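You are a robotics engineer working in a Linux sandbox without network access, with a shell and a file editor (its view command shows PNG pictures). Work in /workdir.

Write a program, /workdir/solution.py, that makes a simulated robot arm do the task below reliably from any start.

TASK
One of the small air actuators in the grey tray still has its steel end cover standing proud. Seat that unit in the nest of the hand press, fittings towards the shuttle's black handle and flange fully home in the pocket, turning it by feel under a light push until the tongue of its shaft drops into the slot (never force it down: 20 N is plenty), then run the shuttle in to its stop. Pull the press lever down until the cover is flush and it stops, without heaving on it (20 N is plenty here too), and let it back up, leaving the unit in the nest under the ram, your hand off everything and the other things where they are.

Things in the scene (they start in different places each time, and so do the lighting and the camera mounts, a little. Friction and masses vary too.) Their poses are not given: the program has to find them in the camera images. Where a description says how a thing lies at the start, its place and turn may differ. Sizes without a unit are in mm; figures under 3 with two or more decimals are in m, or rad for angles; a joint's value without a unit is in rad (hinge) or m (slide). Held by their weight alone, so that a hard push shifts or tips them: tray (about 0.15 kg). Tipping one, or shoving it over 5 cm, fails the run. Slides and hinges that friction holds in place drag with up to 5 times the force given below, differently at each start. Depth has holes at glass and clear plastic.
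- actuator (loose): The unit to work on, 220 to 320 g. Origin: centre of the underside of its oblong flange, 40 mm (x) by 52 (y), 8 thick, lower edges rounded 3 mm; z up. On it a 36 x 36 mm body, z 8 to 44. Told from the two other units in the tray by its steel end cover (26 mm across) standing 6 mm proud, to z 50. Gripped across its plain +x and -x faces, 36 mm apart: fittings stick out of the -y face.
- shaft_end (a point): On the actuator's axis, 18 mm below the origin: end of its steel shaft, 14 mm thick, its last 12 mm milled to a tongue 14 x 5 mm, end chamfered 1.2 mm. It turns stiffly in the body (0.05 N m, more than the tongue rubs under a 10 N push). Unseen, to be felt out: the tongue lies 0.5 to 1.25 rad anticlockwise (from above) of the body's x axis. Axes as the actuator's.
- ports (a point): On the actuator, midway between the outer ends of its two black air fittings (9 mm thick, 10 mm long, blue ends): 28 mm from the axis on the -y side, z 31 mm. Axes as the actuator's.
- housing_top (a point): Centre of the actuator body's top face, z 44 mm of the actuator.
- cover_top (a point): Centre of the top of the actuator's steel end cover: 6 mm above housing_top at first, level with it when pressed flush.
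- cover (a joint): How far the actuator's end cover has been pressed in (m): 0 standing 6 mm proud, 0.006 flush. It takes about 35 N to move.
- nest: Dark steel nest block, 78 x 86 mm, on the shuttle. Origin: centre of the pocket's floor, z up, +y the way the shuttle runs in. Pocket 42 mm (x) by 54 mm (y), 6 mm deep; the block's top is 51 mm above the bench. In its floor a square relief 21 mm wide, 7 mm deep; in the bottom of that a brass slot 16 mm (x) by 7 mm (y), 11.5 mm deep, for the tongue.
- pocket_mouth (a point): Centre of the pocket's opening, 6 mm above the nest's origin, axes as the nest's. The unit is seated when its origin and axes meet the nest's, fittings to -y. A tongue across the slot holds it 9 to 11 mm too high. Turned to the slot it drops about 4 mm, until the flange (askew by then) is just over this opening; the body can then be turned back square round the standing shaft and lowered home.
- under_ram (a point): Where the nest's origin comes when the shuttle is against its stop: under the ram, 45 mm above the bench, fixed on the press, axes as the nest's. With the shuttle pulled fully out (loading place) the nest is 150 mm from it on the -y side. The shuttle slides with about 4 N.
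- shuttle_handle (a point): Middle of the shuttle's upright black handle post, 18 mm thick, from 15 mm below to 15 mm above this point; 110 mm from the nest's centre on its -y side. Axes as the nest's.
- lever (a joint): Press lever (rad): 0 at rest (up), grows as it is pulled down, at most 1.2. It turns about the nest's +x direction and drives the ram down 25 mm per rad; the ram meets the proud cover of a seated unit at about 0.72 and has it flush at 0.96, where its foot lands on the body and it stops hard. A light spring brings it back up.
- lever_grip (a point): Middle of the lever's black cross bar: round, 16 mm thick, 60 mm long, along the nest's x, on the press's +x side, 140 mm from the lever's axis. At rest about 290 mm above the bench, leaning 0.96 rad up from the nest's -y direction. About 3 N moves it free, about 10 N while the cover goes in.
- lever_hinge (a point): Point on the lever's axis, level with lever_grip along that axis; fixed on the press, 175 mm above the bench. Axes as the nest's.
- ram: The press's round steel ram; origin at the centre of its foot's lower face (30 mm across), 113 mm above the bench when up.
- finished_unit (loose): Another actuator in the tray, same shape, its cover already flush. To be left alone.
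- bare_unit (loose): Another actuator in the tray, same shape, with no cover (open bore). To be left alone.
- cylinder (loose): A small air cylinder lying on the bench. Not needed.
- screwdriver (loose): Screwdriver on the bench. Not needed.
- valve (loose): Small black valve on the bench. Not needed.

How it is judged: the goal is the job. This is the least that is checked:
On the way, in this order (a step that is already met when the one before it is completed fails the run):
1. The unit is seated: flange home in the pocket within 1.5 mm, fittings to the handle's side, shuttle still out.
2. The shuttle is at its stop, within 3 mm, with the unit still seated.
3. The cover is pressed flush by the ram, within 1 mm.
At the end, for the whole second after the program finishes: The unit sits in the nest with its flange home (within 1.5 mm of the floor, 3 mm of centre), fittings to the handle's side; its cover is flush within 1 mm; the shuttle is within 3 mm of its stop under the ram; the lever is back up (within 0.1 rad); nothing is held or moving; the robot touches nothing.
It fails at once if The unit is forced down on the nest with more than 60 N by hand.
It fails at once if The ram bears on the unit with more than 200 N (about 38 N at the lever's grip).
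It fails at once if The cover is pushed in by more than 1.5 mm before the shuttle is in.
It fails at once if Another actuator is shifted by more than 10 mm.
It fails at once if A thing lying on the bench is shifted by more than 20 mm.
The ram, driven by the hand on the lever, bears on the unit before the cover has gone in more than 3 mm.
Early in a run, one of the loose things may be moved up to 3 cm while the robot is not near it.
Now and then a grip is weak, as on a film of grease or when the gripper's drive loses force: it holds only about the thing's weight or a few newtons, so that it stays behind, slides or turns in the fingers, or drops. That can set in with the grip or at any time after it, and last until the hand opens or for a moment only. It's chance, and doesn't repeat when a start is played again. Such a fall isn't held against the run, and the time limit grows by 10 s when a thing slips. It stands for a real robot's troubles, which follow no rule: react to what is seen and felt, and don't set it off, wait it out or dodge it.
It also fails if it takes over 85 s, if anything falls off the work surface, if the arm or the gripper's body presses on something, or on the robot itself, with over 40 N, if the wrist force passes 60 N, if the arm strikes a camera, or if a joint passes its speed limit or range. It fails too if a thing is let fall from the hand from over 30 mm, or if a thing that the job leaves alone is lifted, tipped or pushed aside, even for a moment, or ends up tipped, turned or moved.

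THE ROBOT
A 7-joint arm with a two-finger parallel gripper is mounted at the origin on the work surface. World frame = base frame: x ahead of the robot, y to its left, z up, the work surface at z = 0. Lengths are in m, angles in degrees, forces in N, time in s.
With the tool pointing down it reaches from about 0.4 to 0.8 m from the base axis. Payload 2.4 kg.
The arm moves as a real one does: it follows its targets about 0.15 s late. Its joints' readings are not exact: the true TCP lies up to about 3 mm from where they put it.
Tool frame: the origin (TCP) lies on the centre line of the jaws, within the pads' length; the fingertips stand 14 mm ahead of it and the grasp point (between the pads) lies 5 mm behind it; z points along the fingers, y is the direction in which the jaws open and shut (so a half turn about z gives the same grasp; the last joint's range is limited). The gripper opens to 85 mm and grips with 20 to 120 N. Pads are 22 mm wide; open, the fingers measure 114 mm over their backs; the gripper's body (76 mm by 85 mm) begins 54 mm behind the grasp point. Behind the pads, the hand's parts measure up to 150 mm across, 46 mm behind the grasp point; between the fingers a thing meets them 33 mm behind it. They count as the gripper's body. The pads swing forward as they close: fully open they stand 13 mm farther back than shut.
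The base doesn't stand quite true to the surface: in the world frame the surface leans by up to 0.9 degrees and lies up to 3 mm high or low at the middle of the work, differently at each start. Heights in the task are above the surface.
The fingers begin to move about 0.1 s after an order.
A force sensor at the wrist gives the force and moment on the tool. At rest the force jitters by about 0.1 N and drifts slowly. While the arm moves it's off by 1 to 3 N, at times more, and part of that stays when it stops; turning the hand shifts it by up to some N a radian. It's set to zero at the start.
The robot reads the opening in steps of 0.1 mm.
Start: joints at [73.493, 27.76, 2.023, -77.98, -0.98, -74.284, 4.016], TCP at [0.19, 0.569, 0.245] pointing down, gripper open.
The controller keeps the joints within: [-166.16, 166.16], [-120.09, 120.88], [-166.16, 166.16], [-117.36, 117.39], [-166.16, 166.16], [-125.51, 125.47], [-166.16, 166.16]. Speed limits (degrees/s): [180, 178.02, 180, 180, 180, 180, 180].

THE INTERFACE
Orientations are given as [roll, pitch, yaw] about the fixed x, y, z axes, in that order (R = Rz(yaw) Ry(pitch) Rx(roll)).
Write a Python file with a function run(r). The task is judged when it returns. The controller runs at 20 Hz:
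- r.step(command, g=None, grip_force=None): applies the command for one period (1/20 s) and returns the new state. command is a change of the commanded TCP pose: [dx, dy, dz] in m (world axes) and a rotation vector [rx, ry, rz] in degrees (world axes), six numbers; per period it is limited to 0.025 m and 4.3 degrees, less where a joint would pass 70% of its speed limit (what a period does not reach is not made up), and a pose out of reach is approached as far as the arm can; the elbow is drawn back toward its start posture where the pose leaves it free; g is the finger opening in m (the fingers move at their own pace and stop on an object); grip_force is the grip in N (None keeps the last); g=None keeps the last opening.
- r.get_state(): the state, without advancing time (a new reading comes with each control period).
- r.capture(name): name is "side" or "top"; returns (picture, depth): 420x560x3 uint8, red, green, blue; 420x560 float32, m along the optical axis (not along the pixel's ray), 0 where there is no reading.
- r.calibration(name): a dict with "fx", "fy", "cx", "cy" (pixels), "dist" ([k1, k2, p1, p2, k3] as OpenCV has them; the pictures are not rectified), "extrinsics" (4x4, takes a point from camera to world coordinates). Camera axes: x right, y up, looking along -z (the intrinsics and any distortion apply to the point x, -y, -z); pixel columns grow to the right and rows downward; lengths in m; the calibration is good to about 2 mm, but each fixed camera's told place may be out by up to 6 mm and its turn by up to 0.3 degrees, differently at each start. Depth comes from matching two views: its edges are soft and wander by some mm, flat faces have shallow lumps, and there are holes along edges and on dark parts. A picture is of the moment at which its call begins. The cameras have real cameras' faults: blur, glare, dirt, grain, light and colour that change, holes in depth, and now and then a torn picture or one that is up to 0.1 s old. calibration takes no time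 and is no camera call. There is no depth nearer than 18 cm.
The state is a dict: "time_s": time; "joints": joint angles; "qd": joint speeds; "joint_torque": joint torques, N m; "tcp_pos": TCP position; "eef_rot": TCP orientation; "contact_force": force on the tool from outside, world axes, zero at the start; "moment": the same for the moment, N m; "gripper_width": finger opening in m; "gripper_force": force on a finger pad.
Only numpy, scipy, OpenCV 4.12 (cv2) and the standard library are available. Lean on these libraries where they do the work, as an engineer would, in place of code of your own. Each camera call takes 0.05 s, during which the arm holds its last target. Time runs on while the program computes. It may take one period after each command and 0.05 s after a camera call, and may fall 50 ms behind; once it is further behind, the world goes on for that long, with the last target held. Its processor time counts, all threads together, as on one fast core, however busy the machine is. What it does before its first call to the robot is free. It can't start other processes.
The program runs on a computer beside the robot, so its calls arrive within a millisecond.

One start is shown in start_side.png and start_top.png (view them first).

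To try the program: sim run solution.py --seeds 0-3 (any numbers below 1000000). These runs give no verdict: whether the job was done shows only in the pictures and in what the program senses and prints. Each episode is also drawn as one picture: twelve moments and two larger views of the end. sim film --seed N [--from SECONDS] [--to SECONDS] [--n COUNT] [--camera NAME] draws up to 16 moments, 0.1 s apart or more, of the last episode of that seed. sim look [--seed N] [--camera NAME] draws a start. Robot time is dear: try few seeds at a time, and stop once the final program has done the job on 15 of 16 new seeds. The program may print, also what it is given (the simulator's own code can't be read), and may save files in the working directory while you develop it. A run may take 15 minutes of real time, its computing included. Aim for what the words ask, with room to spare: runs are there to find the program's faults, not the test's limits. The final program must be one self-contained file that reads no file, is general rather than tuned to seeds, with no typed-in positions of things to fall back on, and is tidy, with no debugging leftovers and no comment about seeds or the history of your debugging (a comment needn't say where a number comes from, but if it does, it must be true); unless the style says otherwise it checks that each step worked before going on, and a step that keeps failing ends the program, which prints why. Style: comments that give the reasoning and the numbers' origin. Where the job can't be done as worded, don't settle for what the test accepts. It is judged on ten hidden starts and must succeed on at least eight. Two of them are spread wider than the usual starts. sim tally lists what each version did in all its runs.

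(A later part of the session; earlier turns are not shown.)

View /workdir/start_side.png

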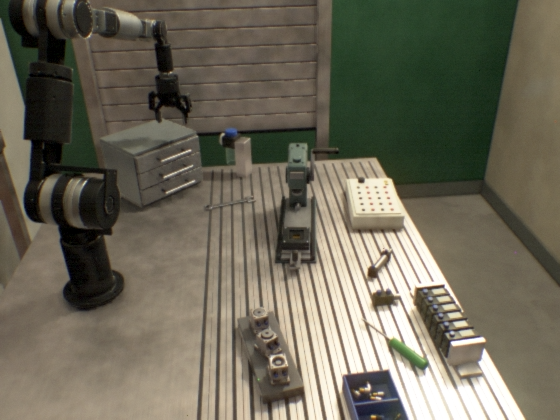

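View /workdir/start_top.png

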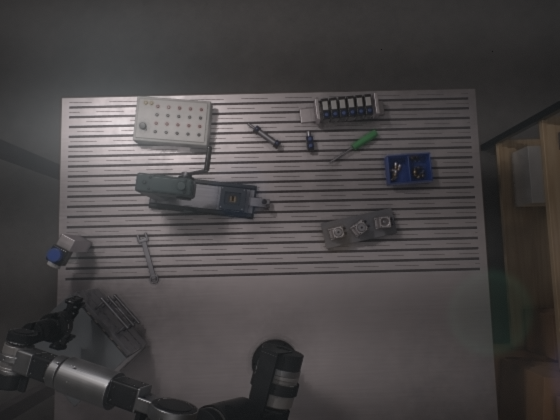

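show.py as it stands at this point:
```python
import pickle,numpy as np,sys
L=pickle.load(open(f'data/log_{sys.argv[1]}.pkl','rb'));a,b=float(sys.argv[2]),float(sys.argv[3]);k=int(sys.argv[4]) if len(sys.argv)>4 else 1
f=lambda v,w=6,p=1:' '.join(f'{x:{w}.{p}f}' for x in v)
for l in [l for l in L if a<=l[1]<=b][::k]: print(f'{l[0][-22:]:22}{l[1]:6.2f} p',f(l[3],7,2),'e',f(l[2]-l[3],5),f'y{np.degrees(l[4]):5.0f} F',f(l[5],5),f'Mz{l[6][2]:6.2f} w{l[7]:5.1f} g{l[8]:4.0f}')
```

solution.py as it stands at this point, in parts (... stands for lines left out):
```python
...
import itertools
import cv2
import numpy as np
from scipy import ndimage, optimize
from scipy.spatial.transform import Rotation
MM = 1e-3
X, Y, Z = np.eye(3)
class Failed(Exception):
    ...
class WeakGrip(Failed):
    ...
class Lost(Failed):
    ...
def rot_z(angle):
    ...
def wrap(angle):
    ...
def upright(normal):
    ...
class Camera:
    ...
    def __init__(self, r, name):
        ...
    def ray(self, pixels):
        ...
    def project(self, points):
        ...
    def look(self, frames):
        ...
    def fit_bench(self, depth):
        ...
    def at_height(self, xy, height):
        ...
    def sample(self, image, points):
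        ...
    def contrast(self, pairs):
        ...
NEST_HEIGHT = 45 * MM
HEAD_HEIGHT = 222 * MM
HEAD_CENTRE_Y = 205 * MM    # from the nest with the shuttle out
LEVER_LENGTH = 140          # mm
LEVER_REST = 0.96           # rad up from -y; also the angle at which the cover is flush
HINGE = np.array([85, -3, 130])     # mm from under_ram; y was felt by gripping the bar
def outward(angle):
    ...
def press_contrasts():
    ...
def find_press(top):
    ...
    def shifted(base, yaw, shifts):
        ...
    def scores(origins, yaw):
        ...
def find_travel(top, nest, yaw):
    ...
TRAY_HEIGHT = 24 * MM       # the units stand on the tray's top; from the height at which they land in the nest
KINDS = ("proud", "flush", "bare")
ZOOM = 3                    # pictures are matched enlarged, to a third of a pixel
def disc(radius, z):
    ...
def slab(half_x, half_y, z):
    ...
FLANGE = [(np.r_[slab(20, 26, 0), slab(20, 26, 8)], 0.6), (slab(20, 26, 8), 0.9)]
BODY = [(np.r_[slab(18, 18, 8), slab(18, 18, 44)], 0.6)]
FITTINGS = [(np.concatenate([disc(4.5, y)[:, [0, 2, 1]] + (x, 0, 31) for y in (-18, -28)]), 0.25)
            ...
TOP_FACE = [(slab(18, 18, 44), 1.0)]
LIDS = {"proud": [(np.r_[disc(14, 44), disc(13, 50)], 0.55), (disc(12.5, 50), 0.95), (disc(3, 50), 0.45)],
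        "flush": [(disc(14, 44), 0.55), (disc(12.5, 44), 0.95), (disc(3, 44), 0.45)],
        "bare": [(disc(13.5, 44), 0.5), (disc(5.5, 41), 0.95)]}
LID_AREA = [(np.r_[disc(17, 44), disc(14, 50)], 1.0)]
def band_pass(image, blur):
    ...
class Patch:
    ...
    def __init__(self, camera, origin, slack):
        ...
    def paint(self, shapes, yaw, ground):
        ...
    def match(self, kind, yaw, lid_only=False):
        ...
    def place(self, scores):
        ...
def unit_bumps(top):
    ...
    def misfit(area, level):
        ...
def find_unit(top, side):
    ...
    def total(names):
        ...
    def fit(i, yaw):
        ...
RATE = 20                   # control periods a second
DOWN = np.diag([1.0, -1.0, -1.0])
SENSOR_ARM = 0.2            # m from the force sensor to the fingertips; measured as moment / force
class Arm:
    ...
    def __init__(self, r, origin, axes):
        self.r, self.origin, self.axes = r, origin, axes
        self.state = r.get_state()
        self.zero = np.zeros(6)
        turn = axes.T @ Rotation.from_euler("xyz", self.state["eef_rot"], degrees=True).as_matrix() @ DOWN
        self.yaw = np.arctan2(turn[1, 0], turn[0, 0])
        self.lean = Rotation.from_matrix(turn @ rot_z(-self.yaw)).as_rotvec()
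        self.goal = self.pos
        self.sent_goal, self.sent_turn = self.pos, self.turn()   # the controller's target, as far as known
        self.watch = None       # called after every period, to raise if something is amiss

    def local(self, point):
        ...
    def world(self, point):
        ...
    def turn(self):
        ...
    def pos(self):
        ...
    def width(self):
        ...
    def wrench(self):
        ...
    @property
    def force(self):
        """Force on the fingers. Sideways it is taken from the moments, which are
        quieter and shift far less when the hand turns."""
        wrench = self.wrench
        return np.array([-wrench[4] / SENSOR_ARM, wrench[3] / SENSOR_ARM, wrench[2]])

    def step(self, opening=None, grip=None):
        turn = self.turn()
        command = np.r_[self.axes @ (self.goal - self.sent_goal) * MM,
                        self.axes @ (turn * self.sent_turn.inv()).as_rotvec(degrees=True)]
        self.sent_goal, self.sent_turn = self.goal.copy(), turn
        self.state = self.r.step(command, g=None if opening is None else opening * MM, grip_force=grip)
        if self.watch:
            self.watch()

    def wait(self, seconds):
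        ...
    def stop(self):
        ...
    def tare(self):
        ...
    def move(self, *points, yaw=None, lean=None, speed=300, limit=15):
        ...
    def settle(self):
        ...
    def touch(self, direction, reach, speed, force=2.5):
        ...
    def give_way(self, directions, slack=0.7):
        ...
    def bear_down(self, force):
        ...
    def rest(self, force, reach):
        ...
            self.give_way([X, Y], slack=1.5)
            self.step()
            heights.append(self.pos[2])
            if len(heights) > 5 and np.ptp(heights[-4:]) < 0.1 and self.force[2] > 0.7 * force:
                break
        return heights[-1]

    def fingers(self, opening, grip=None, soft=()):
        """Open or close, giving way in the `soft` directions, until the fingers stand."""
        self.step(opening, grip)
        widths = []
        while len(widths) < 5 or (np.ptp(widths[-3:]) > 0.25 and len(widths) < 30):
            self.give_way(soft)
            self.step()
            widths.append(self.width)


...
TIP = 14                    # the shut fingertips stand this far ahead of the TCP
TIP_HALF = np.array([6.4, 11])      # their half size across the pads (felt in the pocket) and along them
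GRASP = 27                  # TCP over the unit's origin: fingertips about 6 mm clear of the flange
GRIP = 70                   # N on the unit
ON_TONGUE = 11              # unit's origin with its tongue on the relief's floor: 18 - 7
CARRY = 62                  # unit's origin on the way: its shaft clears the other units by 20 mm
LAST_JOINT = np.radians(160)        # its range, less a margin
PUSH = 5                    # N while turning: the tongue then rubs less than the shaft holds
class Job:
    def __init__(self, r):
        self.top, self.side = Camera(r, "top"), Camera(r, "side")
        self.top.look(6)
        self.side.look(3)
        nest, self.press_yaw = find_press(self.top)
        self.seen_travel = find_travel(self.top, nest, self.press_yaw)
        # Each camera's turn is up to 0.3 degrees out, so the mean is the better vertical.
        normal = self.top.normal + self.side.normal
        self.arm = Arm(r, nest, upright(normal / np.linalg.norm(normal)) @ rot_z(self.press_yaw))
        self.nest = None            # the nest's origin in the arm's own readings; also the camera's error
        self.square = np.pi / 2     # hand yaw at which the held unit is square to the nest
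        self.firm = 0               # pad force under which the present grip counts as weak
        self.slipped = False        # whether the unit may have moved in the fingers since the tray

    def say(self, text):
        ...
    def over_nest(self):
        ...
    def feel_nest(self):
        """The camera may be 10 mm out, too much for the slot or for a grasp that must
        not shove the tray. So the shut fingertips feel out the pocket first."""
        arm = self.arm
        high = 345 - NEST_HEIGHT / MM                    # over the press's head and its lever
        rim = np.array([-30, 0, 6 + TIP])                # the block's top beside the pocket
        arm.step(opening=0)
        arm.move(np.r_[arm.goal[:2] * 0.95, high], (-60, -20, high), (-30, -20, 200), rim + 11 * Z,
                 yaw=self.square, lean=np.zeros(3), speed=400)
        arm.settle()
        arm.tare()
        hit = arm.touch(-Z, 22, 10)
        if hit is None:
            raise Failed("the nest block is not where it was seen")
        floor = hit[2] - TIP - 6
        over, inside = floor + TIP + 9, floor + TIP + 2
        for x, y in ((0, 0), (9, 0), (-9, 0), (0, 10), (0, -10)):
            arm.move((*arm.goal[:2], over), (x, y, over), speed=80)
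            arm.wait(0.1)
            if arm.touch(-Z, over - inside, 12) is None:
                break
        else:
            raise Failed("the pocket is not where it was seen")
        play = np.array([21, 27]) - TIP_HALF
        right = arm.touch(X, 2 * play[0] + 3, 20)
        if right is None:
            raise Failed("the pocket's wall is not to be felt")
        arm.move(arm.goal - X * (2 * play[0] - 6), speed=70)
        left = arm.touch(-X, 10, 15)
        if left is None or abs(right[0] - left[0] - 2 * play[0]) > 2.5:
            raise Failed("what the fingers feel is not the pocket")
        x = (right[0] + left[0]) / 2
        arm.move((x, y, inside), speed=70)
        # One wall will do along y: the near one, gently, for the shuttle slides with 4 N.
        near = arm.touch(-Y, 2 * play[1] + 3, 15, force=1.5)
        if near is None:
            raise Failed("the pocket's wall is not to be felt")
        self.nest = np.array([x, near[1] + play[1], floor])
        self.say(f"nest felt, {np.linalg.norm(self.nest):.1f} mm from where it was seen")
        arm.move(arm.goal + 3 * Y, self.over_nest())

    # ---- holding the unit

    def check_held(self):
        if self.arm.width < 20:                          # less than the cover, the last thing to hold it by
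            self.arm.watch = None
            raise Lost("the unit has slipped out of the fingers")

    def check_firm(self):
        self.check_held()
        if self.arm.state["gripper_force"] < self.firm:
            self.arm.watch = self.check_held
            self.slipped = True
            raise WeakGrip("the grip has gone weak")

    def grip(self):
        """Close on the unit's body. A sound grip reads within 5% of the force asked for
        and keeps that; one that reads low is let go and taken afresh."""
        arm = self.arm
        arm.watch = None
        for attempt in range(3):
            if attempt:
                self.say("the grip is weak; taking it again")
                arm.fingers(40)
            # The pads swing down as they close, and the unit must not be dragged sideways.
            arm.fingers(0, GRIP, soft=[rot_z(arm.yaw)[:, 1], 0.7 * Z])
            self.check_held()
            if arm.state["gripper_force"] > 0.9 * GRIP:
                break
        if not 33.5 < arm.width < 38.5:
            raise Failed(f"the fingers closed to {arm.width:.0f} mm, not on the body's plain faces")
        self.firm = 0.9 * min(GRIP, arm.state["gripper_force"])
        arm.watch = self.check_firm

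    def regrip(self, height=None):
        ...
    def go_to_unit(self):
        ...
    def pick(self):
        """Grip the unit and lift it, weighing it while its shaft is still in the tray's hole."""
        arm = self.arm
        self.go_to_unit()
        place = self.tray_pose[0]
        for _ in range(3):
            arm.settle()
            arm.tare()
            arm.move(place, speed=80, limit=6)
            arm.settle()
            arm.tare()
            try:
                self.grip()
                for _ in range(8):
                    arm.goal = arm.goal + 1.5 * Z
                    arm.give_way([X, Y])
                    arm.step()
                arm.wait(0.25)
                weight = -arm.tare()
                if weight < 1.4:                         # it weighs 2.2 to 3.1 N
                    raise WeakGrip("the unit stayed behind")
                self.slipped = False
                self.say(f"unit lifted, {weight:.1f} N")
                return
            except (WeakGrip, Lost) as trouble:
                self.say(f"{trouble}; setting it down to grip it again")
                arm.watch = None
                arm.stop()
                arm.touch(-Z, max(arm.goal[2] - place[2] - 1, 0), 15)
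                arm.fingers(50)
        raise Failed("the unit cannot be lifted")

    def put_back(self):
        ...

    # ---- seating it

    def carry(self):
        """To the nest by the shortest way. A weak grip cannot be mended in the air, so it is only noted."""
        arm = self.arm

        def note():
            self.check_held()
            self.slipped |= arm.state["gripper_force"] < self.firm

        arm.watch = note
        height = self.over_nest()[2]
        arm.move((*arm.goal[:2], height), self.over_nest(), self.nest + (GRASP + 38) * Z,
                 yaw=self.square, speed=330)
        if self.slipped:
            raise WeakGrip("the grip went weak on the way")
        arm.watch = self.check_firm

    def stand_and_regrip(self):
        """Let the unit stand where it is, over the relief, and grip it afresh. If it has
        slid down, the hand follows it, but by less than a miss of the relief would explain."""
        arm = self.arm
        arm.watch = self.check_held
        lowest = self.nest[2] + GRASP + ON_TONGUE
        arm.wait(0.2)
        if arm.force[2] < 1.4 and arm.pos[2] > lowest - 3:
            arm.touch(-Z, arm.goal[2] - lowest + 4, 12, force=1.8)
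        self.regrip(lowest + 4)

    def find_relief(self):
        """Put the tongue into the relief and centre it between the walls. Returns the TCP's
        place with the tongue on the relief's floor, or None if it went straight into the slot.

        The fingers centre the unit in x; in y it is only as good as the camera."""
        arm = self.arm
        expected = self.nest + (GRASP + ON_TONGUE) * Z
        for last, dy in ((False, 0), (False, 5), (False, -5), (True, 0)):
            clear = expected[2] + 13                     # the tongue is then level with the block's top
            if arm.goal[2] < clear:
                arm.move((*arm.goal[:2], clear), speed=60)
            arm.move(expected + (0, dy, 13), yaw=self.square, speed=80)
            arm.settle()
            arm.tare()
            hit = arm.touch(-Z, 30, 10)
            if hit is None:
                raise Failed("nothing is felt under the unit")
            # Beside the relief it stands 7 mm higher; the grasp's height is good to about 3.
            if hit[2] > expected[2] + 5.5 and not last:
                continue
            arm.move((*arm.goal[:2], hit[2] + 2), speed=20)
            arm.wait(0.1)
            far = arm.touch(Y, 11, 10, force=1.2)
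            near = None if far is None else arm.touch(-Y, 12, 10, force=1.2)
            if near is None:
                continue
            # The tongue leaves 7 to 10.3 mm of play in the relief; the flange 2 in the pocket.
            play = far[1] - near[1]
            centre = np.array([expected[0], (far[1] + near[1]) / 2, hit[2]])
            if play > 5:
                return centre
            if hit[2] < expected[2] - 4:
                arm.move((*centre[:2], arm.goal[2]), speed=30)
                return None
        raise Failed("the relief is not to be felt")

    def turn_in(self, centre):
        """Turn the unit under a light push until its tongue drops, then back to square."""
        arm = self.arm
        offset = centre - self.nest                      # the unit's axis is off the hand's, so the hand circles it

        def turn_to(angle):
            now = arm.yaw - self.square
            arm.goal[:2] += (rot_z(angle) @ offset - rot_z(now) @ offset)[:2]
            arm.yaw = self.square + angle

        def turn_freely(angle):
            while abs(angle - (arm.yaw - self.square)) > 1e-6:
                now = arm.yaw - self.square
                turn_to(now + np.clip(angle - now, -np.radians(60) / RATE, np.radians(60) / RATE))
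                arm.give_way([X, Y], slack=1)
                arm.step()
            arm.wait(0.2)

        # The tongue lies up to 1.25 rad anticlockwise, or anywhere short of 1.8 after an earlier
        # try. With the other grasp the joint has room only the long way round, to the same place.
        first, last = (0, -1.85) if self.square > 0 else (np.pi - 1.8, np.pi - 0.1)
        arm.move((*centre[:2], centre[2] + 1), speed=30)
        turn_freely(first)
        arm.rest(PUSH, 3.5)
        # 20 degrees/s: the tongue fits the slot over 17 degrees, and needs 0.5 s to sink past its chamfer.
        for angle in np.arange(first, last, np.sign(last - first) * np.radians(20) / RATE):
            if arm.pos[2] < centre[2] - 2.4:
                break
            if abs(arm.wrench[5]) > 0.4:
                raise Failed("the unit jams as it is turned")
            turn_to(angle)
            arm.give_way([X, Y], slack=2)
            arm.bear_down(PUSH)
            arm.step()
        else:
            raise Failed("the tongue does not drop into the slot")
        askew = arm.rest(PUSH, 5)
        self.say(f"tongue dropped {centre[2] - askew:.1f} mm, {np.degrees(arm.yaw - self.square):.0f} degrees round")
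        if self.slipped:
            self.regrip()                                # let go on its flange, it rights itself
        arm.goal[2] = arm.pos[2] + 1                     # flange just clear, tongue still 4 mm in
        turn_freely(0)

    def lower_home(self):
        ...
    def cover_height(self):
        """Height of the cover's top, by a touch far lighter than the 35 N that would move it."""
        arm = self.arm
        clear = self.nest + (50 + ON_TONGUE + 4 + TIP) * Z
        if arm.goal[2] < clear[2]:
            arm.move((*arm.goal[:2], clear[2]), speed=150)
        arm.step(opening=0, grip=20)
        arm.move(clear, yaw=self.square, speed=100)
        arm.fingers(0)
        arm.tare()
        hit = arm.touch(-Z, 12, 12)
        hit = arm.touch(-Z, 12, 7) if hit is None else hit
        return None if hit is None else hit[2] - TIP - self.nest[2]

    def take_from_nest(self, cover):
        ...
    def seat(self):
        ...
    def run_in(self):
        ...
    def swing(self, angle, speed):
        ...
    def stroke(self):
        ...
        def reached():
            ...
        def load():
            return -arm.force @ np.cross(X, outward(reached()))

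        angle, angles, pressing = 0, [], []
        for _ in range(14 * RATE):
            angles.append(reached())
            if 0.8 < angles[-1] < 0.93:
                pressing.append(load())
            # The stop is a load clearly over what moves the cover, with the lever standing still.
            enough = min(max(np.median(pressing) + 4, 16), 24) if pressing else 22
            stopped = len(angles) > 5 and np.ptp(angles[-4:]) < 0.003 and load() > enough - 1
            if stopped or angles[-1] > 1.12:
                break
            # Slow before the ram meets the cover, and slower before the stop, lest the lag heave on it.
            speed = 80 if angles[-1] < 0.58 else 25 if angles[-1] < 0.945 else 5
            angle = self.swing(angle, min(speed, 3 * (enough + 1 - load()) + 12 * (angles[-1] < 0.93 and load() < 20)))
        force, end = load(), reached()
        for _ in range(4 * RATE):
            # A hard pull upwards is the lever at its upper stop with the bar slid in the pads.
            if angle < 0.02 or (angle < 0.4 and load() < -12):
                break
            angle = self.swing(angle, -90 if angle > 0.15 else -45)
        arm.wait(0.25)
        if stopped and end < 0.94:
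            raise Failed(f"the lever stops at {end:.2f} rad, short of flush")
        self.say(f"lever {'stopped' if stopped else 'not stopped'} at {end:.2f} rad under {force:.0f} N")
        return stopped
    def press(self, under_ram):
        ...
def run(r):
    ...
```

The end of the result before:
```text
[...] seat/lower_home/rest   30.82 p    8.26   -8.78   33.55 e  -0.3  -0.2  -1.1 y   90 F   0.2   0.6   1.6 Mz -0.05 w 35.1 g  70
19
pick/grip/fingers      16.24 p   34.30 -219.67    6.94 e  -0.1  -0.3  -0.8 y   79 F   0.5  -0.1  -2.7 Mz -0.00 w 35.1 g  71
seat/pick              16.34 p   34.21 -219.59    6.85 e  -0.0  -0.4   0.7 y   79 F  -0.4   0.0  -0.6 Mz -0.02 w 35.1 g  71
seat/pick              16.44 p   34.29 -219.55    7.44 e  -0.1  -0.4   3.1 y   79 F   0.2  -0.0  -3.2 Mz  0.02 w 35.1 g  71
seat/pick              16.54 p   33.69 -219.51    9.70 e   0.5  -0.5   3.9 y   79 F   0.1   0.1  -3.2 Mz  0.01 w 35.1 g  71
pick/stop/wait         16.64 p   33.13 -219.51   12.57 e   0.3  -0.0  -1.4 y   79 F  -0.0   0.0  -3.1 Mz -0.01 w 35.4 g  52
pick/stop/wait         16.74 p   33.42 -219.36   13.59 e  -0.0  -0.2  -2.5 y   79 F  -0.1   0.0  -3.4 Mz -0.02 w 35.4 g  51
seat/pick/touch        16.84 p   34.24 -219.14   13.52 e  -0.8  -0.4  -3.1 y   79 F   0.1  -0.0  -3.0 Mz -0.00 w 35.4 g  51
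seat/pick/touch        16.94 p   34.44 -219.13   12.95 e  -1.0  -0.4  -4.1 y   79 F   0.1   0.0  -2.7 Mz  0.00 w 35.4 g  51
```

```bash
cd /workdir; python3 show.py 21129788 15.0 19.6 2; cat > pf.py <<'E'
import pickle,glob,numpy as np
for f in sorted(glob.glob('data/log_*')):
    L=pickle.load(open(f,'rb'));g=np.array([(l[1],l[8],l[7]) for l in L if 30<l[7]<37 and 'fingers' not in l[0] and l[8]>0])
    if len(g): print(f,np.percentile(g[:,1],[0,2,50,98,100]).round(1),np.percentile(g[:,2],[0,50,100]).round(1))
E
python3 pf.py
```

```text
seat/pick/tare         15.04 p -100.68 -252.29    7.05 e   0.3   0.6   0.1 y   77 F   0.1  -0.0   0.0 Mz  0.01 w 62.0 g   0
seat/pick/tare         15.14 p -100.62 -252.27    7.04 e   0.3   0.6   0.1 y   77 F  -0.0   0.1  -0.1 Mz -0.01 w 62.0 g   0
pick/grip/fingers      15.24 p -100.60 -252.26    7.03 e   0.3   0.6   0.1 y   77 F  -0.0   0.1   0.0 Mz  0.00 w 62.0 g   0
pick/grip/fingers      15.34 p -100.60 -252.25    7.03 e   0.3   0.6   0.1 y   77 F  -0.0  -0.0  -0.2 Mz  0.02 w 48.8 g   0
pick/grip/fingers      15.44 p -100.58 -252.29    7.19 e   0.2   0.6  -0.0 y   77 F  -2.3   0.1  16.1 Mz -0.00 w 35.4 g  67
pick/grip/fingers      15.54 p -100.58 -252.29    7.18 e   0.1   0.7   0.9 y   77 F  -1.8  -0.1  20.8 Mz -0.01 w 35.4 g  68
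seat/pick              15.64 p -100.59 -252.27    7.29 e   0.0   0.6   3.8 y   77 F  -0.6  -1.6   3.3 Mz  0.04 w 35.2 g  68
seat/pick              15.74 p -101.54 -251.59    8.17 e   1.0  -0.1   5.9 y   77 F   0.1  -0.1  -2.9 Mz -0.01 w 35.2 g  69
seat/pick              15.84 p -102.49 -251.33   10.72 e   1.9  -0.4   6.3 y   77 F  -0.0   0.1  -3.3 Mz  0.00 w 35.2 g  69
seat/pick              15.94 p -102.36 -251.80   14.31 e   1.8   0.1   5.8 y   77 F   0.1  -0.1  -2.9 Mz  0.00 w 35.2 g  69
seat/pick/wait         16.04 p -101.51 -252.09   17.75 e   0.9   0.4   2.3 y   77 F   0.1  -0.0  -3.0 Mz -0.00 w 35.2 g  69
seat/pick/wait         16.14 p -101.08 -252.13   19.27 e   0.5   0.4   0.8 y   77 F  -0.0   0.0  -3.0 Mz  0.02 w 35.2 g  69
seat/pick/tare         16.24 p -101.19 -252.07   19.45 e   0.6   0.4   0.6 y   77 F   0.0   0.0  -3.1 Mz -0.01 w 35.2 g  69
seat/pick/tare         16.34 p -101.20 -252.09   19.51 e   0.6   0.4   0.6 y   77 F  -0.0  -0.1  -3.1 Mz  0.00 w 35.2 g  69
seat/carry/move        16.44 p -101.35 -252.11   19.87 e   0.8   0.4   8.2 y   78 F   0.1  -0.0  -0.4 Mz  0.01 w 35.2 g  69
seat/carry/move        16.54 p -102.14 -251.97   24.86 e   1.6   0.3  22.0 y   78 F   0.0   0.1  -1.0 Mz -0.01 w 35.2 g  69
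seat/carry/move        16.64 p -102.07 -251.84   39.27 e   3.8   5.8  31.0 y   79 F  -0.1  -0.2  -0.7 Mz  0.02 w 35.2 g  69
seat/carry/move        16.74 p  -99.73 -248.51   60.18 e   7.7  18.2  25.4 y   80 F  -0.2  -0.5   0.6 Mz -0.01 w 35.2 g  69
seat/carry/move        16.84 p  -94.07 -237.80   78.68 e  12.3  33.1  11.5 y   81 F  -0.2  -0.6   1.1 Mz -0.01 w 35.2 g  69
seat/carry/move        16.94 p  -85.36 -217.73   88.28 e  15.5  42.9   1.9 y   83 F  -0.1  -0.5   0.9 Mz -0.00 w 35.2 g  69
seat/carry/move        17.04 p  -74.38 -189.92   91.12 e  16.5  45.0  -0.9 y   84 F   0.0  -0.1   1.4 Mz  0.01 w 35.2 g  69
seat/carry/move        17.14 p  -62.65 -160.27   91.81 e  16.7  45.2  -1.6 y   85 F  -0.0  -0.0   0.2 Mz -0.00 w 35.2 g  69
seat/carry/move        17.24 p  -50.75 -130.46   91.88 e  16.8  45.3  -1.7 y   86 F  -0.0  -0.0   0.1 Mz -0.01 w 35.2 g  69
seat/carry/move        17.34 p  -38.77 -100.61   91.91 e  16.7  45.3  -1.7 y   87 F  -0.1   0.0   1.0 Mz -0.00 w 35.2 g  69
seat/carry/move        17.44 p  -26.75  -70.75   91.95 e  16.2  44.1  -3.1 y   88 F  -0.1   0.0   1.0 Mz -0.00 w 35.2 g  69
seat/carry/move        17.54 p  -14.76  -41.70   90.93 e  12.2  35.0 -10.1 y   89 F   0.2   0.3   1.8 Mz  0.01 w 34.9 g  81
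seat/carry/move        17.64 p   -5.71  -17.99   85.53 e   7.1  21.3 -12.7 y   90 F   0.3   0.6   1.2 Mz -0.01 w 34.9 g  81
seat/carry/move        17.74 p   -1.21   -3.47   76.70 e   3.1   8.0 -10.5 y   90 F   0.3   0.6   0.2 Mz -0.01 w 34.9 g  81
seat/find_relief/move  17.84 p    0.19    1.58   68.70 e   1.7   3.0  -7.8 y   90 F  -0.1   0.2  -0.7 Mz -0.01 w 34.9 g  81
seat/find_relief/move  17.94 p    1.98    3.20   63.73 e  -0.1   1.4  -9.8 y   90 F   0.1   0.1   0.4 Mz -0.02 w 34.9 g  81
eat/find_relief/settle 18.04 p    1.99    3.78   57.57 e  -0.1   0.8  -5.4 y   90 F   0.1   0.0  -0.1 Mz -0.01 w 34.9 g  81
eat/find_relief/settle 18.14 p    1.15    3.75   53.16 e   0.8   0.8  -1.0 y   90 F  -0.0   0.0  -0.1 Mz -0.00 w 34.9 g  81
eat/find_relief/settle 18.24 p    1.42    3.78   52.24 e   0.5   0.8  -0.1 y   90 F  -0.0  -0.0   0.4 Mz -0.01 w 34.9 g  81
seat/find_relief/tare  18.34 p    1.65    3.88   52.12 e   0.3   0.7   0.0 y   90 F   0.0  -0.0   0.2 Mz  0.01 w 34.9 g  81
seat/find_relief/tare  18.44 p    1.56    3.93   51.93 e   0.4   0.6   0.2 y   90 F   0.0  -0.0   0.4 Mz -0.00 w 34.9 g  81
seat/find_relief/touch 18.54 p    1.51    3.95   51.74 e   0.4   0.6  -0.6 y   90 F  -0.1   0.0   0.2 Mz -0.02 w 34.9 g  81
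seat/find_relief/touch 18.64 p    1.62    4.02   51.42 e   0.3   0.6  -1.2 y   90 F   0.0   0.0   0.1 Mz  0.01 w 34.9 g  81
seat/find_relief/touch 18.74 p    1.59    4.03   50.51 e   0.3   0.5  -1.3 y   90 F  -0.0  -0.1   0.2 Mz  0.00 w 34.9 g  81
seat/find_relief/touch 18.84 p    1.49    4.01   49.34 e   0.4   0.6  -1.2 y   90 F  -0.1   0.0   0.3 Mz  0.01 w 34.9 g  81
seat/find_relief/touch 18.94 p    1.45    4.00   48.23 e   0.5   0.6  -1.1 y   90 F  -0.1   0.0  -0.2 Mz  0.00 w 34.9 g  81
seat/find_relief/touch 19.04 p    1.44    4.00   47.19 e   0.5   0.6  -1.0 y   90 F  -0.1   0.1   0.1 Mz  0.01 w 34.9 g  81
seat/find_relief/touch 19.14 p    1.44    4.00   46.18 e   0.5   0.6  -1.0 y   90 F   0.0   0.1   0.1 Mz  0.00 w 34.9 g  81
seat/find_relief/touch 19.24 p    1.44    4.01   45.18 e   0.5   0.6  -1.0 y   90 F  -0.0   0.0  -0.3 Mz -0.00 w 34.9 g  81
seat/find_relief/touch 19.34 p    1.44    4.01   44.18 e   0.5   0.6  -1.0 y   90 F  -0.0   0.0   0.2 Mz  0.01 w 34.9 g  81
seat/find_relief/touch 19.44 p    1.44    4.01   43.18 e   0.5   0.6  -1.0 y   90 F  -0.0  -0.0   0.1 Mz -0.00 w 34.9 g  81
seat/find_relief/touch 19.54 p    1.44    4.01   42.17 e   0.5   0.6  -1.0 y   90 F  -0.0  -0.0   0.2 Mz -0.02 w 34.9 g  81
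data/log_20052987.pkl [69.8 69.8 69.8 71.1 71.3] [35.2 35.2 35.2]
data/log_20176045.pkl [49.6 51.3 55.1 58.6 72.3] [35.1 35.2 35.2]
data/log_20197910.pkl [22.2 75.4 75.7 76.8 77.1] [34.9 34.9 35.7]
data/log_20201840.pkl [69.5 69.6 69.7 70.9 71.2] [35.1 35.1 35.1]
data/log_20212045.pkl [22.8 68.9 74.3 75.7 79.1] [34.8 34.8 35.7]
data/log_20268080.pkl [67.8 68.  68.7 69.5 70. ] [35.4 35.4 35.4]
data/log_20281130.pkl [69.8 69.8 70.  71.1 71.9] [35.1 35.1 35.1]
data/log_21079545.pkl [70.1 70.1 70.3 71.4 71.6] [35.1 35.1 35.1]
data/log_21082796.pkl [69.6 69.8 69.9 70.9 71.4] [35.1 35.1 35.1]
data/log_21089143.pkl [51.4 51.4 70.1 71.1 71.5] [35.1 35.1 35.4]
data/log_21129788.pkl [67.5 68.8 69.8 81.5 82. ] [34.9 35.2 35.4]
```

```bash
cd /workdir; python3 - <<'E'
import pickle
L=pickle.load(open('data/log_20197910.pkl','rb'))
print([round(l[1],2) for l in L if 30<l[7]<37 and 0<l[8]<60])
E
python3 show.py 20197910 15.6 16.9 1
```

```text
[15.99]
pick/fingers           15.64 p   33.97 -219.37    6.41 e   0.2  -0.4  -0.3 y   76 F   0.1  -0.0  -0.0 Mz  0.01 w 41.3 g   0
pick/fingers           15.69 p   34.11 -219.39    6.75 e   0.0  -0.4  -0.7 y   76 F  -0.6   0.2   2.0 Mz  0.01 w 35.1 g  71
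pick/fingers           15.74 p   34.22 -219.40    6.85 e  -0.1  -0.4  -0.8 y   76 F   0.5  -0.1  -2.5 Mz  0.00 w 35.1 g  71
pick/fingers           15.79 p   34.11 -219.33    6.75 e   0.0  -0.4  -0.7 y   76 F   0.5  -0.1   0.5 Mz -0.00 w 35.1 g  71
pick                   15.84 p   34.12 -219.33    6.76 e   0.0  -0.4   1.0 y   76 F  -0.3   0.2  -1.4 Mz  0.01 w 35.1 g  71
pick                   15.89 p   34.11 -219.31    6.88 e   0.0  -0.5   2.6 y   76 F  -0.1  -0.0  -3.0 Mz -0.03 w 35.1 g  71
pick                   15.94 p   34.19 -219.33    7.50 e  -0.1  -0.4   3.7 y   76 F   0.0   0.0  -3.0 Mz -0.01 w 35.1 g  71
pick                   15.99 p   33.89 -219.31    8.66 e   0.2  -0.4   4.2 y   76 F   0.1  -0.0  -2.4 Mz  0.01 w 35.7 g  22
pick                   16.04 p   33.56 -219.32   10.15 e   0.6  -0.4   4.4 y   76 F  -0.0  -0.0  -3.5 Mz -0.00 w 34.9 g  75
pick                   16.09 p   33.21 -219.30   11.77 e   0.9  -0.5   4.5 y   76 F   0.0   0.1  -3.2 Mz -0.01 w 34.9 g  75
pick                   16.14 p   32.98 -219.29   13.45 e   1.2  -0.5   4.5 y   76 F  -0.1  -0.0  -3.0 Mz -0.01 w 34.9 g  75
pick                   16.19 p   33.13 -219.31   15.29 e   1.0  -0.5   4.4 y   76 F  -0.0  -0.0  -2.7 Mz -0.00 w 34.9 g  75
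pick                   16.24 p   33.46 -219.33   17.18 e   0.7  -0.4   4.2 y   76 F  -0.0   0.0  -2.9 Mz -0.01 w 34.9 g  75
pick                   16.29 p   33.74 -219.35   19.05 e   0.4  -0.4   4.0 y   76 F  -0.0   0.1  -2.7 Mz -0.02 w 34.9 g  75
pick                   16.34 p   33.91 -219.35   20.85 e   0.2  -0.4   3.9 y   76 F   0.0  -0.0  -2.7 Mz  0.00 w 34.9 g  75
pick                   16.39 p   34.00 -219.36   22.59 e   0.1  -0.4   3.9 y   76 F   0.1   0.1  -2.6 Mz -0.01 w 34.9 g  75
pick/settle            16.44 p   34.04 -219.36   24.31 e   0.1  -0.4   2.2 y   76 F   0.0   0.0  -2.8 Mz -0.01 w 34.9 g  75
pick/settle            16.49 p   34.18 -219.39   25.82 e  -0.0  -0.4   0.7 y   76 F  -0.1   0.1  -2.6 Mz -0.03 w 34.9 g  75
pick/settle            16.54 p   34.35 -219.41   26.81 e  -0.2  -0.4  -0.3 y   76 F   0.1   0.1  -2.7 Mz -0.02 w 34.9 g  75
pick/settle            16.59 p   34.38 -219.40   27.27 e  -0.2  -0.4  -0.8 y   76 F   0.0  -0.0  -2.8 Mz -0.01 w 34.9 g  75
pick/settle            16.64 p   34.34 -219.39   27.40 e  -0.2  -0.4  -0.9 y   76 F   0.0   0.1  -2.8 Mz -0.01 w 34.9 g  75
pick/tare              16.69 p   34.33 -219.38   27.41 e  -0.2  -0.4  -0.9 y   76 F  -0.1   0.0  -2.9 Mz -0.00 w 34.9 g  75
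pick/tare              16.74 p   34.36 -219.38   27.39 e  -0.2  -0.4  -0.9 y   76 F  -0.0   0.0  -3.0 Mz -0.01 w 34.9 g  75
pick/tare              16.79 p   34.41 -219.39   27.40 e  -0.3  -0.4  -0.9 y   76 F   0.1   0.0  -2.8 Mz -0.01 w 34.9 g  75
pick/tare              16.84 p   34.49 -219.40   27.44 e  -0.3  -0.4  -0.9 y   76 F  -0.0   0.0  -2.9 Mz  0.00 w 34.9 g  75
seat/move              16.89 p   34.57 -219.41   27.51 e  -0.4  -0.3   0.6 y   76 F   0.0   0.0   0.0 Mz  0.01 w 34.9 g  75
```

```bash
cd /workdir; python3 - <<'E'
import pickle,glob,numpy as np
for f in sorted(glob.glob('data/log_*')):
    L=pickle.load(open(f,'rb'))
    T=[l for l in L if l[0].endswith('find_relief/touch') and abs(l[2][1]-l[3][1])>1.0]
    if T: print(f[9:17],' '.join('%.1f'%l[5][1] for l in T[:45]))
E
```

```text
20052987 -0.0 -0.0 0.1 -0.1 0.0 -0.7 -2.2 -3.0 -2.1 -1.7 -1.5 -1.4 -1.4 -0.9 0.0 0.1 0.1 -0.0 0.0 -0.1 -0.0 0.0 0.2 0.1 0.0 0.9 1.9 2.8 2.7 1.9
20176045 -0.0 -0.1 -0.1 -0.1 -0.1 0.0 -0.5 -0.6 -0.6 -0.6 -0.6 -0.5 -0.6 -0.6 -0.7 -0.7 -0.8 -0.9 -0.9 -0.9 -1.0 -0.9 0.5 0.2 0.0 0.0 -0.0 0.0 -0.0 0.0 -0.0 -0.1 0.1 0.0 -0.8 -0.9 -0.9 -1.0 -0.8 -0.8 -0.8 -0.9 -1.0 -1.8 -1.7
20197910 -0.0 -0.1 0.0 -0.0 -0.0 -1.5 -2.4 -1.5 -0.6 -0.4 -0.1 -0.0 0.0 -0.1 0.0 -0.0 -0.0 0.0 0.1 -0.1 -0.1 0.0 -0.0 1.6 2.4 2.5 1.5
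20201840 -0.1 -0.0 -0.1 -0.1 -0.1 -0.0 0.0 -0.5 -2.2 -3.6 -3.1 -2.1 -1.0 -0.7 -0.2 -0.0 0.1 0.0 0.0 0.0 0.0 -0.1 -0.0 0.0 0.1 -0.0 1.0 2.2 2.9 1.9 1.9
20212045 0.0 0.0 0.0 -0.0 -0.0 0.0 -0.0 -0.4 -0.1 -0.4 -0.5 -1.8 -2.7 -2.2 -2.2 -1.9 -1.7 -0.7 0.5 1.2 2.0 1.9 0.5 -0.4
20268080 -0.0 0.1 -0.0 -0.0 0.1 -0.0 0.0 0.0 -0.0 -0.0 0.1 0.0 0.1 0.0 0.0 -0.2 -0.0 0.1 0.2 -0.0 -0.6 -1.0 -0.5 -0.4 -0.1 -0.0 0.0 -1.4 -3.0 -4.4 -4.0 -0.7 -0.2 0.2 0.0 0.0 0.1 -0.0 -0.0 0.1 0.0 2.5 2.4 2.4
20281130 0.1 0.0 -0.0 0.1 -0.0 0.1 -0.4 -2.2 -2.8 -1.9 -2.0 -1.8 -1.7 -1.2 -0.4 0.1 0.2 0.1 0.1 0.1 -0.0 -0.0 0.1 0.2 0.0 0.1 1.0 2.0 3.0 2.5 1.6
21079545 0.0 -0.1 0.0 0.1 -0.1 0.0 -0.0 -0.0 -1.7 -3.0 -1.2 -0.2 0.1 0.1 0.1 0.1 -0.1 -0.1 0.0 -0.1 0.0 -0.0 0.0 -0.1 1.9 3.0 2.9 2.1
21082796 -0.1 -0.1 -0.1 -0.1 0.0 -0.1 -1.0 -1.3 -1.2 -0.8 -1.0 -0.7 -0.1 -0.0 0.0 -0.0 -0.0 -0.1 -0.0 -0.0 -0.1 -0.0 -0.0 -0.0 -0.0 0.5 1.2 1.2 1.2 0.3
21089143 -0.1 0.1 -0.0 -0.0 -0.0 -0.0 -0.0 -1.0 -2.3 -3.0 -1.7 -1.2 -0.8 -0.2 0.0 -0.0 0.0 -0.1 -0.1 -0.0 -0.1 -0.1 -0.1 -0.0 1.0 2.0 3.1 3.3 2.4
21129788 0.0 0.0 0.0 -0.0 0.1 -0.1 -0.0 -0.0 0.0 -0.9 -1.1 -1.2 -1.2 -1.1 -1.2 -1.1 -1.1 -0.3 0.1 0.1 0.1 0.1 0.1 0.6 0.7 0.4 0.4 0.6 1.4 0.8 0.4 -0.0 -0.0 -0.1 -0.1 0.0 0.0 0.1 -3.4 -3.9 -0.3 0.0 -0.1 0.0 0.0
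```

```bash
cd /workdir; python3 - <<'E'
s=open('solution.py').read()
def rep(a,b):
    global s
    assert s.count(a)==1,(a,s.count(a)); s=s.replace(a,b)
rep('''        self.watch = None       # called''','''        self.grip = 20          # N
        self.watch = None       # called''')
rep("def step(self, opening=None, grip=None):","def step(self, opening=None):")
rep("grip_force=grip)","grip_force=self.grip)")
rep('''    def fingers(self, opening, grip=None, soft=()):
        """Open or close, giving way in the `soft` directions, until the fingers stand."""
        self.step(opening, grip)
''','''    def fingers(self, opening, grip=None, soft=()):
        """Open or close, giving way in the `soft` directions, until the fingers stand."""
        self.grip = grip or self.grip
        self.step(opening)
''')
rep('''        arm.step(opening=0, grip=20)
        arm.move(clear, yaw=self.square, speed=100)
        arm.fingers(0)
''','''        arm.step(opening=0)
        arm.move(clear, yaw=self.square, speed=100)
        arm.fingers(0, 20)
''')
rep('''        clear = self.nest + (50 + ON_TONGUE + 4 + TIP) * Z
''','''        clear = self.nest + (50 + 18 + 2 + TIP) * Z       # over a unit even if it stands on the pocket's floor
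''')
rep('''        hit = arm.touch(-Z, 12, 12)
        hit = arm.touch(-Z, 12, 7) if hit is None else hit
''','''        hit = arm.touch(-Z, 17, 15)
        hit = arm.touch(-Z, 12, 7) if hit is None else hit   # slowest where the cover should be
''')
rep("        self.firm = 0               # pad force under which the present grip counts as weak\n",
    "        self.pad_force = 0          # what the pads read when the present grip was taken\n        self.tray_pose = None       # TCP place and hand yaw of the grasp in the tray\n")
rep('''    def check_firm(self):
        self.check_held()
        if self.arm.state["gripper_force"] < self.firm:
''','''    def grip_changed(self):
        """A sound grip keeps its pad force within 3 N under every load of this job.
        When the unit starts to slide on the pads, the reading jumps up or down."""
        return abs(self.arm.state["gripper_force"] - self.pad_force) > 4.5

    def check_firm(self):
        self.check_held()
        if self.grip_changed():
''')
rep('''A sound grip reads within 5% of the force asked for
        and keeps that; one that reads low is let go and taken afresh."""''','''A sound grip reads within 3 N of the force
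        asked for; one that does not is let go and taken afresh."""''')
rep('''            if arm.state["gripper_force"] > 0.9 * GRIP:
''','''            self.pad_force = arm.state["gripper_force"]
            if abs(self.pad_force - GRIP) < 5:
''')
rep('''        self.firm = 0.9 * min(GRIP, arm.state["gripper_force"])
''','')
rep('''A weak grip cannot be mended in the air, so it is only noted."""''','''The unit cannot be gripped afresh in the air,
        so if the grip goes weak the fingers squeeze their hardest and the hand carries on."""''')
rep('''        def note():
            self.check_held()
            self.slipped |= arm.state["gripper_force"] < self.firm

        arm.watch = note
''','''        def squeeze_if_weak():
            self.check_held()
            if self.grip_changed():
                self.slipped, arm.grip = True, 120

        arm.watch = squeeze_if_weak
''')
rep('''        arm.wait(0.2)
        if arm.force[2] < 1.4 and arm.pos[2] > lowest - 3:
            arm.touch(-Z, arm.goal[2] - lowest + 4, 12, force=1.8)
        self.regrip(lowest + 4)
''','''        arm.wait(0.25)
        if arm.pos[2] > lowest - 3 and arm.force[2] < 4:     # not in the slot, nor pressed down already
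            arm.tare()
            arm.touch(-Z, max(arm.goal[2] - lowest + 4, 0), 15, force=1.5)
        self.regrip(lowest + 4)
''')
rep('''hit[2] + 2), speed=20)
            arm.wait(0.1)
            far = arm.touch(Y, 11, 10, force=1.2)
            near = None if far is None else arm.touch(-Y, 12, 10, force=1.2)
''','''hit[2] + 2.8), speed=20)
            arm.wait(0.15)
            # Barely over the sensor's noise: 0.6 N would swing a greasy unit in the fingers.
            far = arm.touch(Y, 12, 10, force=0.5)
            near = None if far is None else arm.touch(-Y, 17, 10, force=0.5)
''')
rep('''            # The tongue leaves 7 to 10.3 mm of play in the relief; the flange 2 in the pocket.
            play = far[1] - near[1]
            centre = np.array([expected[0], (far[1] + near[1]) / 2, hit[2]])
            if play > 5:
                return centre
            if hit[2] < expected[2] - 4:
                arm.move((*centre[:2], arm.goal[2]), speed=30)
                return None
''','''            # The tongue has at least 7 mm of play in the relief, but only 2 in the slot.
            centre = np.array([expected[0], (far[1] + near[1]) / 2, hit[2]])
            if far[1] - near[1] > 5:
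                return centre
            arm.move((*centre[:2], arm.goal[2]), speed=30)
            return None
''')
rep("PUSH = 5 ","PUSH = 6 ")
rep('''        arm.rest(PUSH, 3.5)
''','''        standing = max(centre[2], arm.rest(PUSH, 3.5))
''')
rep("arm.pos[2] < centre[2] - 2.4:","arm.pos[2] < standing - 2.4:          # twice the chamfer")
rep("{centre[2] - askew:.1f}","{standing - askew:.1f}")
rep('''            enough = min(max(np.median(pressing) + 4, 16), 24) if pressing else 22
            stopped = len(angles) > 5 and np.ptp(angles[-4:]) < 0.003 and load() > enough - 1
''','''            near_stop = angles[-1] > 0.945
            most = np.clip(np.median(pressing) + 5, 17, 24) if near_stop and pressing else 24
            stopped = len(angles) > 5 and np.ptp(angles[-5:]) < 0.003 and load() > most - 2
''')
rep('''            speed = 80 if angles[-1] < 0.58 else 25 if angles[-1] < 0.945 else 5
            angle = self.swing(angle, min(speed, 3 * (enough + 1 - load()) + 12 * (angles[-1] < 0.93 and load() < 20)))
''','''            speed = 5 if near_stop else 25 if angles[-1] > 0.58 else 80
            angle = self.swing(angle, min(speed, 3 * (most - load())))
''')
open('solution.py','w').write(s)
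E
cat > part_inject.py <<'E'


class Inject:
    """dev only: emulate grip trouble by opening the fingers a little"""
    def __init__(s,r): s.r=r;s.n=0;s.fired=0;s.left=0;s.g=None;s.fake=False
    def __getattr__(s,k): return getattr(s.r,k)
    def step(s,c,g=None,grip_force=None):
        import sys
        f=sys._getframe(1);nm=[]
        while f: nm.append(f.f_code.co_name);f=f.f_back
        if g is not None:
            s.g=g
            if g>0: s.left=0;s.fake=False
        if PHASE in nm and not s.fired:
            s.n+=1
            if s.n==AFTER:
                s.fired=1;s.left=LEN;s.fake=FAKE;print('INJECT',s.r.get_state()['time_s'])
        if s.left>0:
            s.left-=1;g=OPEN if s.left else s.g
        st=s.r.step(c,g=g,grip_force=grip_force)
        if s.fake: st=dict(st,gripper_force=55.)
        return st
_run2=run
def run(r): _run2(Inject(r))
E
mk(){ cat solution.py part_dev.py part_inject.py > $1.py; echo "PHASE,AFTER,LEN,OPEN,FAKE=$2" >> $1.py; }
mk i1 "'find_relief',62,5,.037,False"; mk i2 "'turn_in',45,6,.037,False"; mk i3 "'carry',12,0,0,True"; mk i4 "'stroke',35,400,.0175,False"
for i in 1 2 3 4; do sim run i$i.py --seeds $((39+i))-$((39+i)) > o$i.txt 2>&1 & done; wait; cat o[1-4].txt
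```

```text
seed 40: ran (63.98 s, 0.38 s of it while the program computed)
  peaks (forces smoothed over 0.04 s; joint_speed as a share of its limit): {'wrist_N': 16.41, 'joint_speed': 0.33}
  printed:
     10.8 s  nest felt, 10.5 mm from where it was seen
     13.7 s  unit found, 305 mm from the nest
     17.0 s  unit lifted, 2.5 N
    INJECT 21.575
     21.7 s  the grip has gone weak; standing the unit down to grip it again
     31.8 s  the unit stands 10.5 mm too high; gripping it again
     42.0 s  the unit stands 10.4 mm too high; gripping it again
     52.2 s  the unit stands 10.4 mm too high; gripping it again
     62.5 s  the unit stands 10.4 mm too high; gripping it again
    Stopped: the unit could not be seated in five tries.
    data/log_21368033.pkl
    j4min -109.6 j7 -80 4
seed 40 drawn, picture: /workdir/pics/film_62_40.png
1 run
seed 41: ran (64.28 s, 0.42 s of it while the program computed)
  peaks (forces smoothed over 0.04 s; joint_speed as a share of its limit): {'wrist_N': 22.8, 'joint_speed': 0.42}
  printed:
     11.5 s  nest felt, 10.4 mm from where it was seen
     14.7 s  unit found, 402 mm from the nest
     17.7 s  unit lifted, 3.2 N
    INJECT 26.025
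     26.2 s  the grip has gone weak; standing the unit down to grip it again
     37.1 s  tongue dropped 4.5 mm, -67 degrees round
     44.8 s  unit seated, its cover 50.0 mm over the pocket's floor
     50.1 s  shuttle at its stop after 149.1 mm (151.0 by the camera)
     61.6 s  lever stopped at 0.98 rad under 20 N
     63.0 s  done: the cover is flush and the lever is back up
    data/log_21365922.pkl
    j4min -109.2 j7 -150 23
seed 41 drawn, picture: /workdir/pics/film_60_41.png
1 run
seed 42: ran (81.77 s, 0.52 s of it while the program computed)
  peaks (forces smoothed over 0.04 s; joint_speed as a share of its limit): {'wrist_N': 20.95, 'joint_speed': 0.45}
  printed:
     10.3 s  nest felt, 3.9 mm from where it was seen
     13.4 s  unit found, 413 mm from the nest
     16.8 s  unit lifted, 2.6 N
    INJECT 17.3417
     18.6 s  the grip went weak on the way; standing the unit down to grip it again
     33.2 s  the tongue does not drop into the slot; taking the unit back to the tray to start again
     43.3 s  unit found, 415 mm from the nest
     46.3 s  unit lifted, 3.0 N
     56.6 s  tongue dropped 4.6 mm, -42 degrees round
     63.5 s  unit seated, its cover 50.0 mm over the pocket's floor
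     68.7 s  shuttle at its stop after 141.2 mm (143.0 by the camera)
     79.2 s  lever stopped at 0.99 rad under 17 N
     80.5 s  done: the cover is flush and the lever is back up
    data/log_21400661.pkl
    j4min -103.1 j7 -141 19
seed 42 drawn, picture: /workdir/pics/film_61_42.png
1 run
seed 43: ran (65.3 s, 0.45 s of it while the program computed)
  peaks (forces smoothed over 0.04 s; joint_speed as a share of its limit): {'wrist_N': 20.38, 'joint_speed': 0.46}
  printed:
     11.1 s  nest felt, 4.8 mm from where it was seen
     14.2 s  unit found, 376 mm from the nest
     17.2 s  unit lifted, 2.3 N
     27.8 s  tongue dropped 4.6 mm, -43 degrees round
     34.7 s  unit seated, its cover 49.9 mm over the pocket's floor
     39.9 s  shuttle at its stop after 139.2 mm (141.0 by the camera)
    INJECT 45.8
     54.1 s  lever not stopped at 1.12 rad under 11 N
     54.6 s  the bar has slid in the fingers; gripping it again
     62.7 s  lever stopped at 1.01 rad under 18 N
     64.0 s  done: the cover is flush and the lever is back up
    data/log_21365438.pkl
    j4min -108.6 j7 -126 4
seed 43 drawn, picture: /workdir/pics/film_59_43.png
1 run
```

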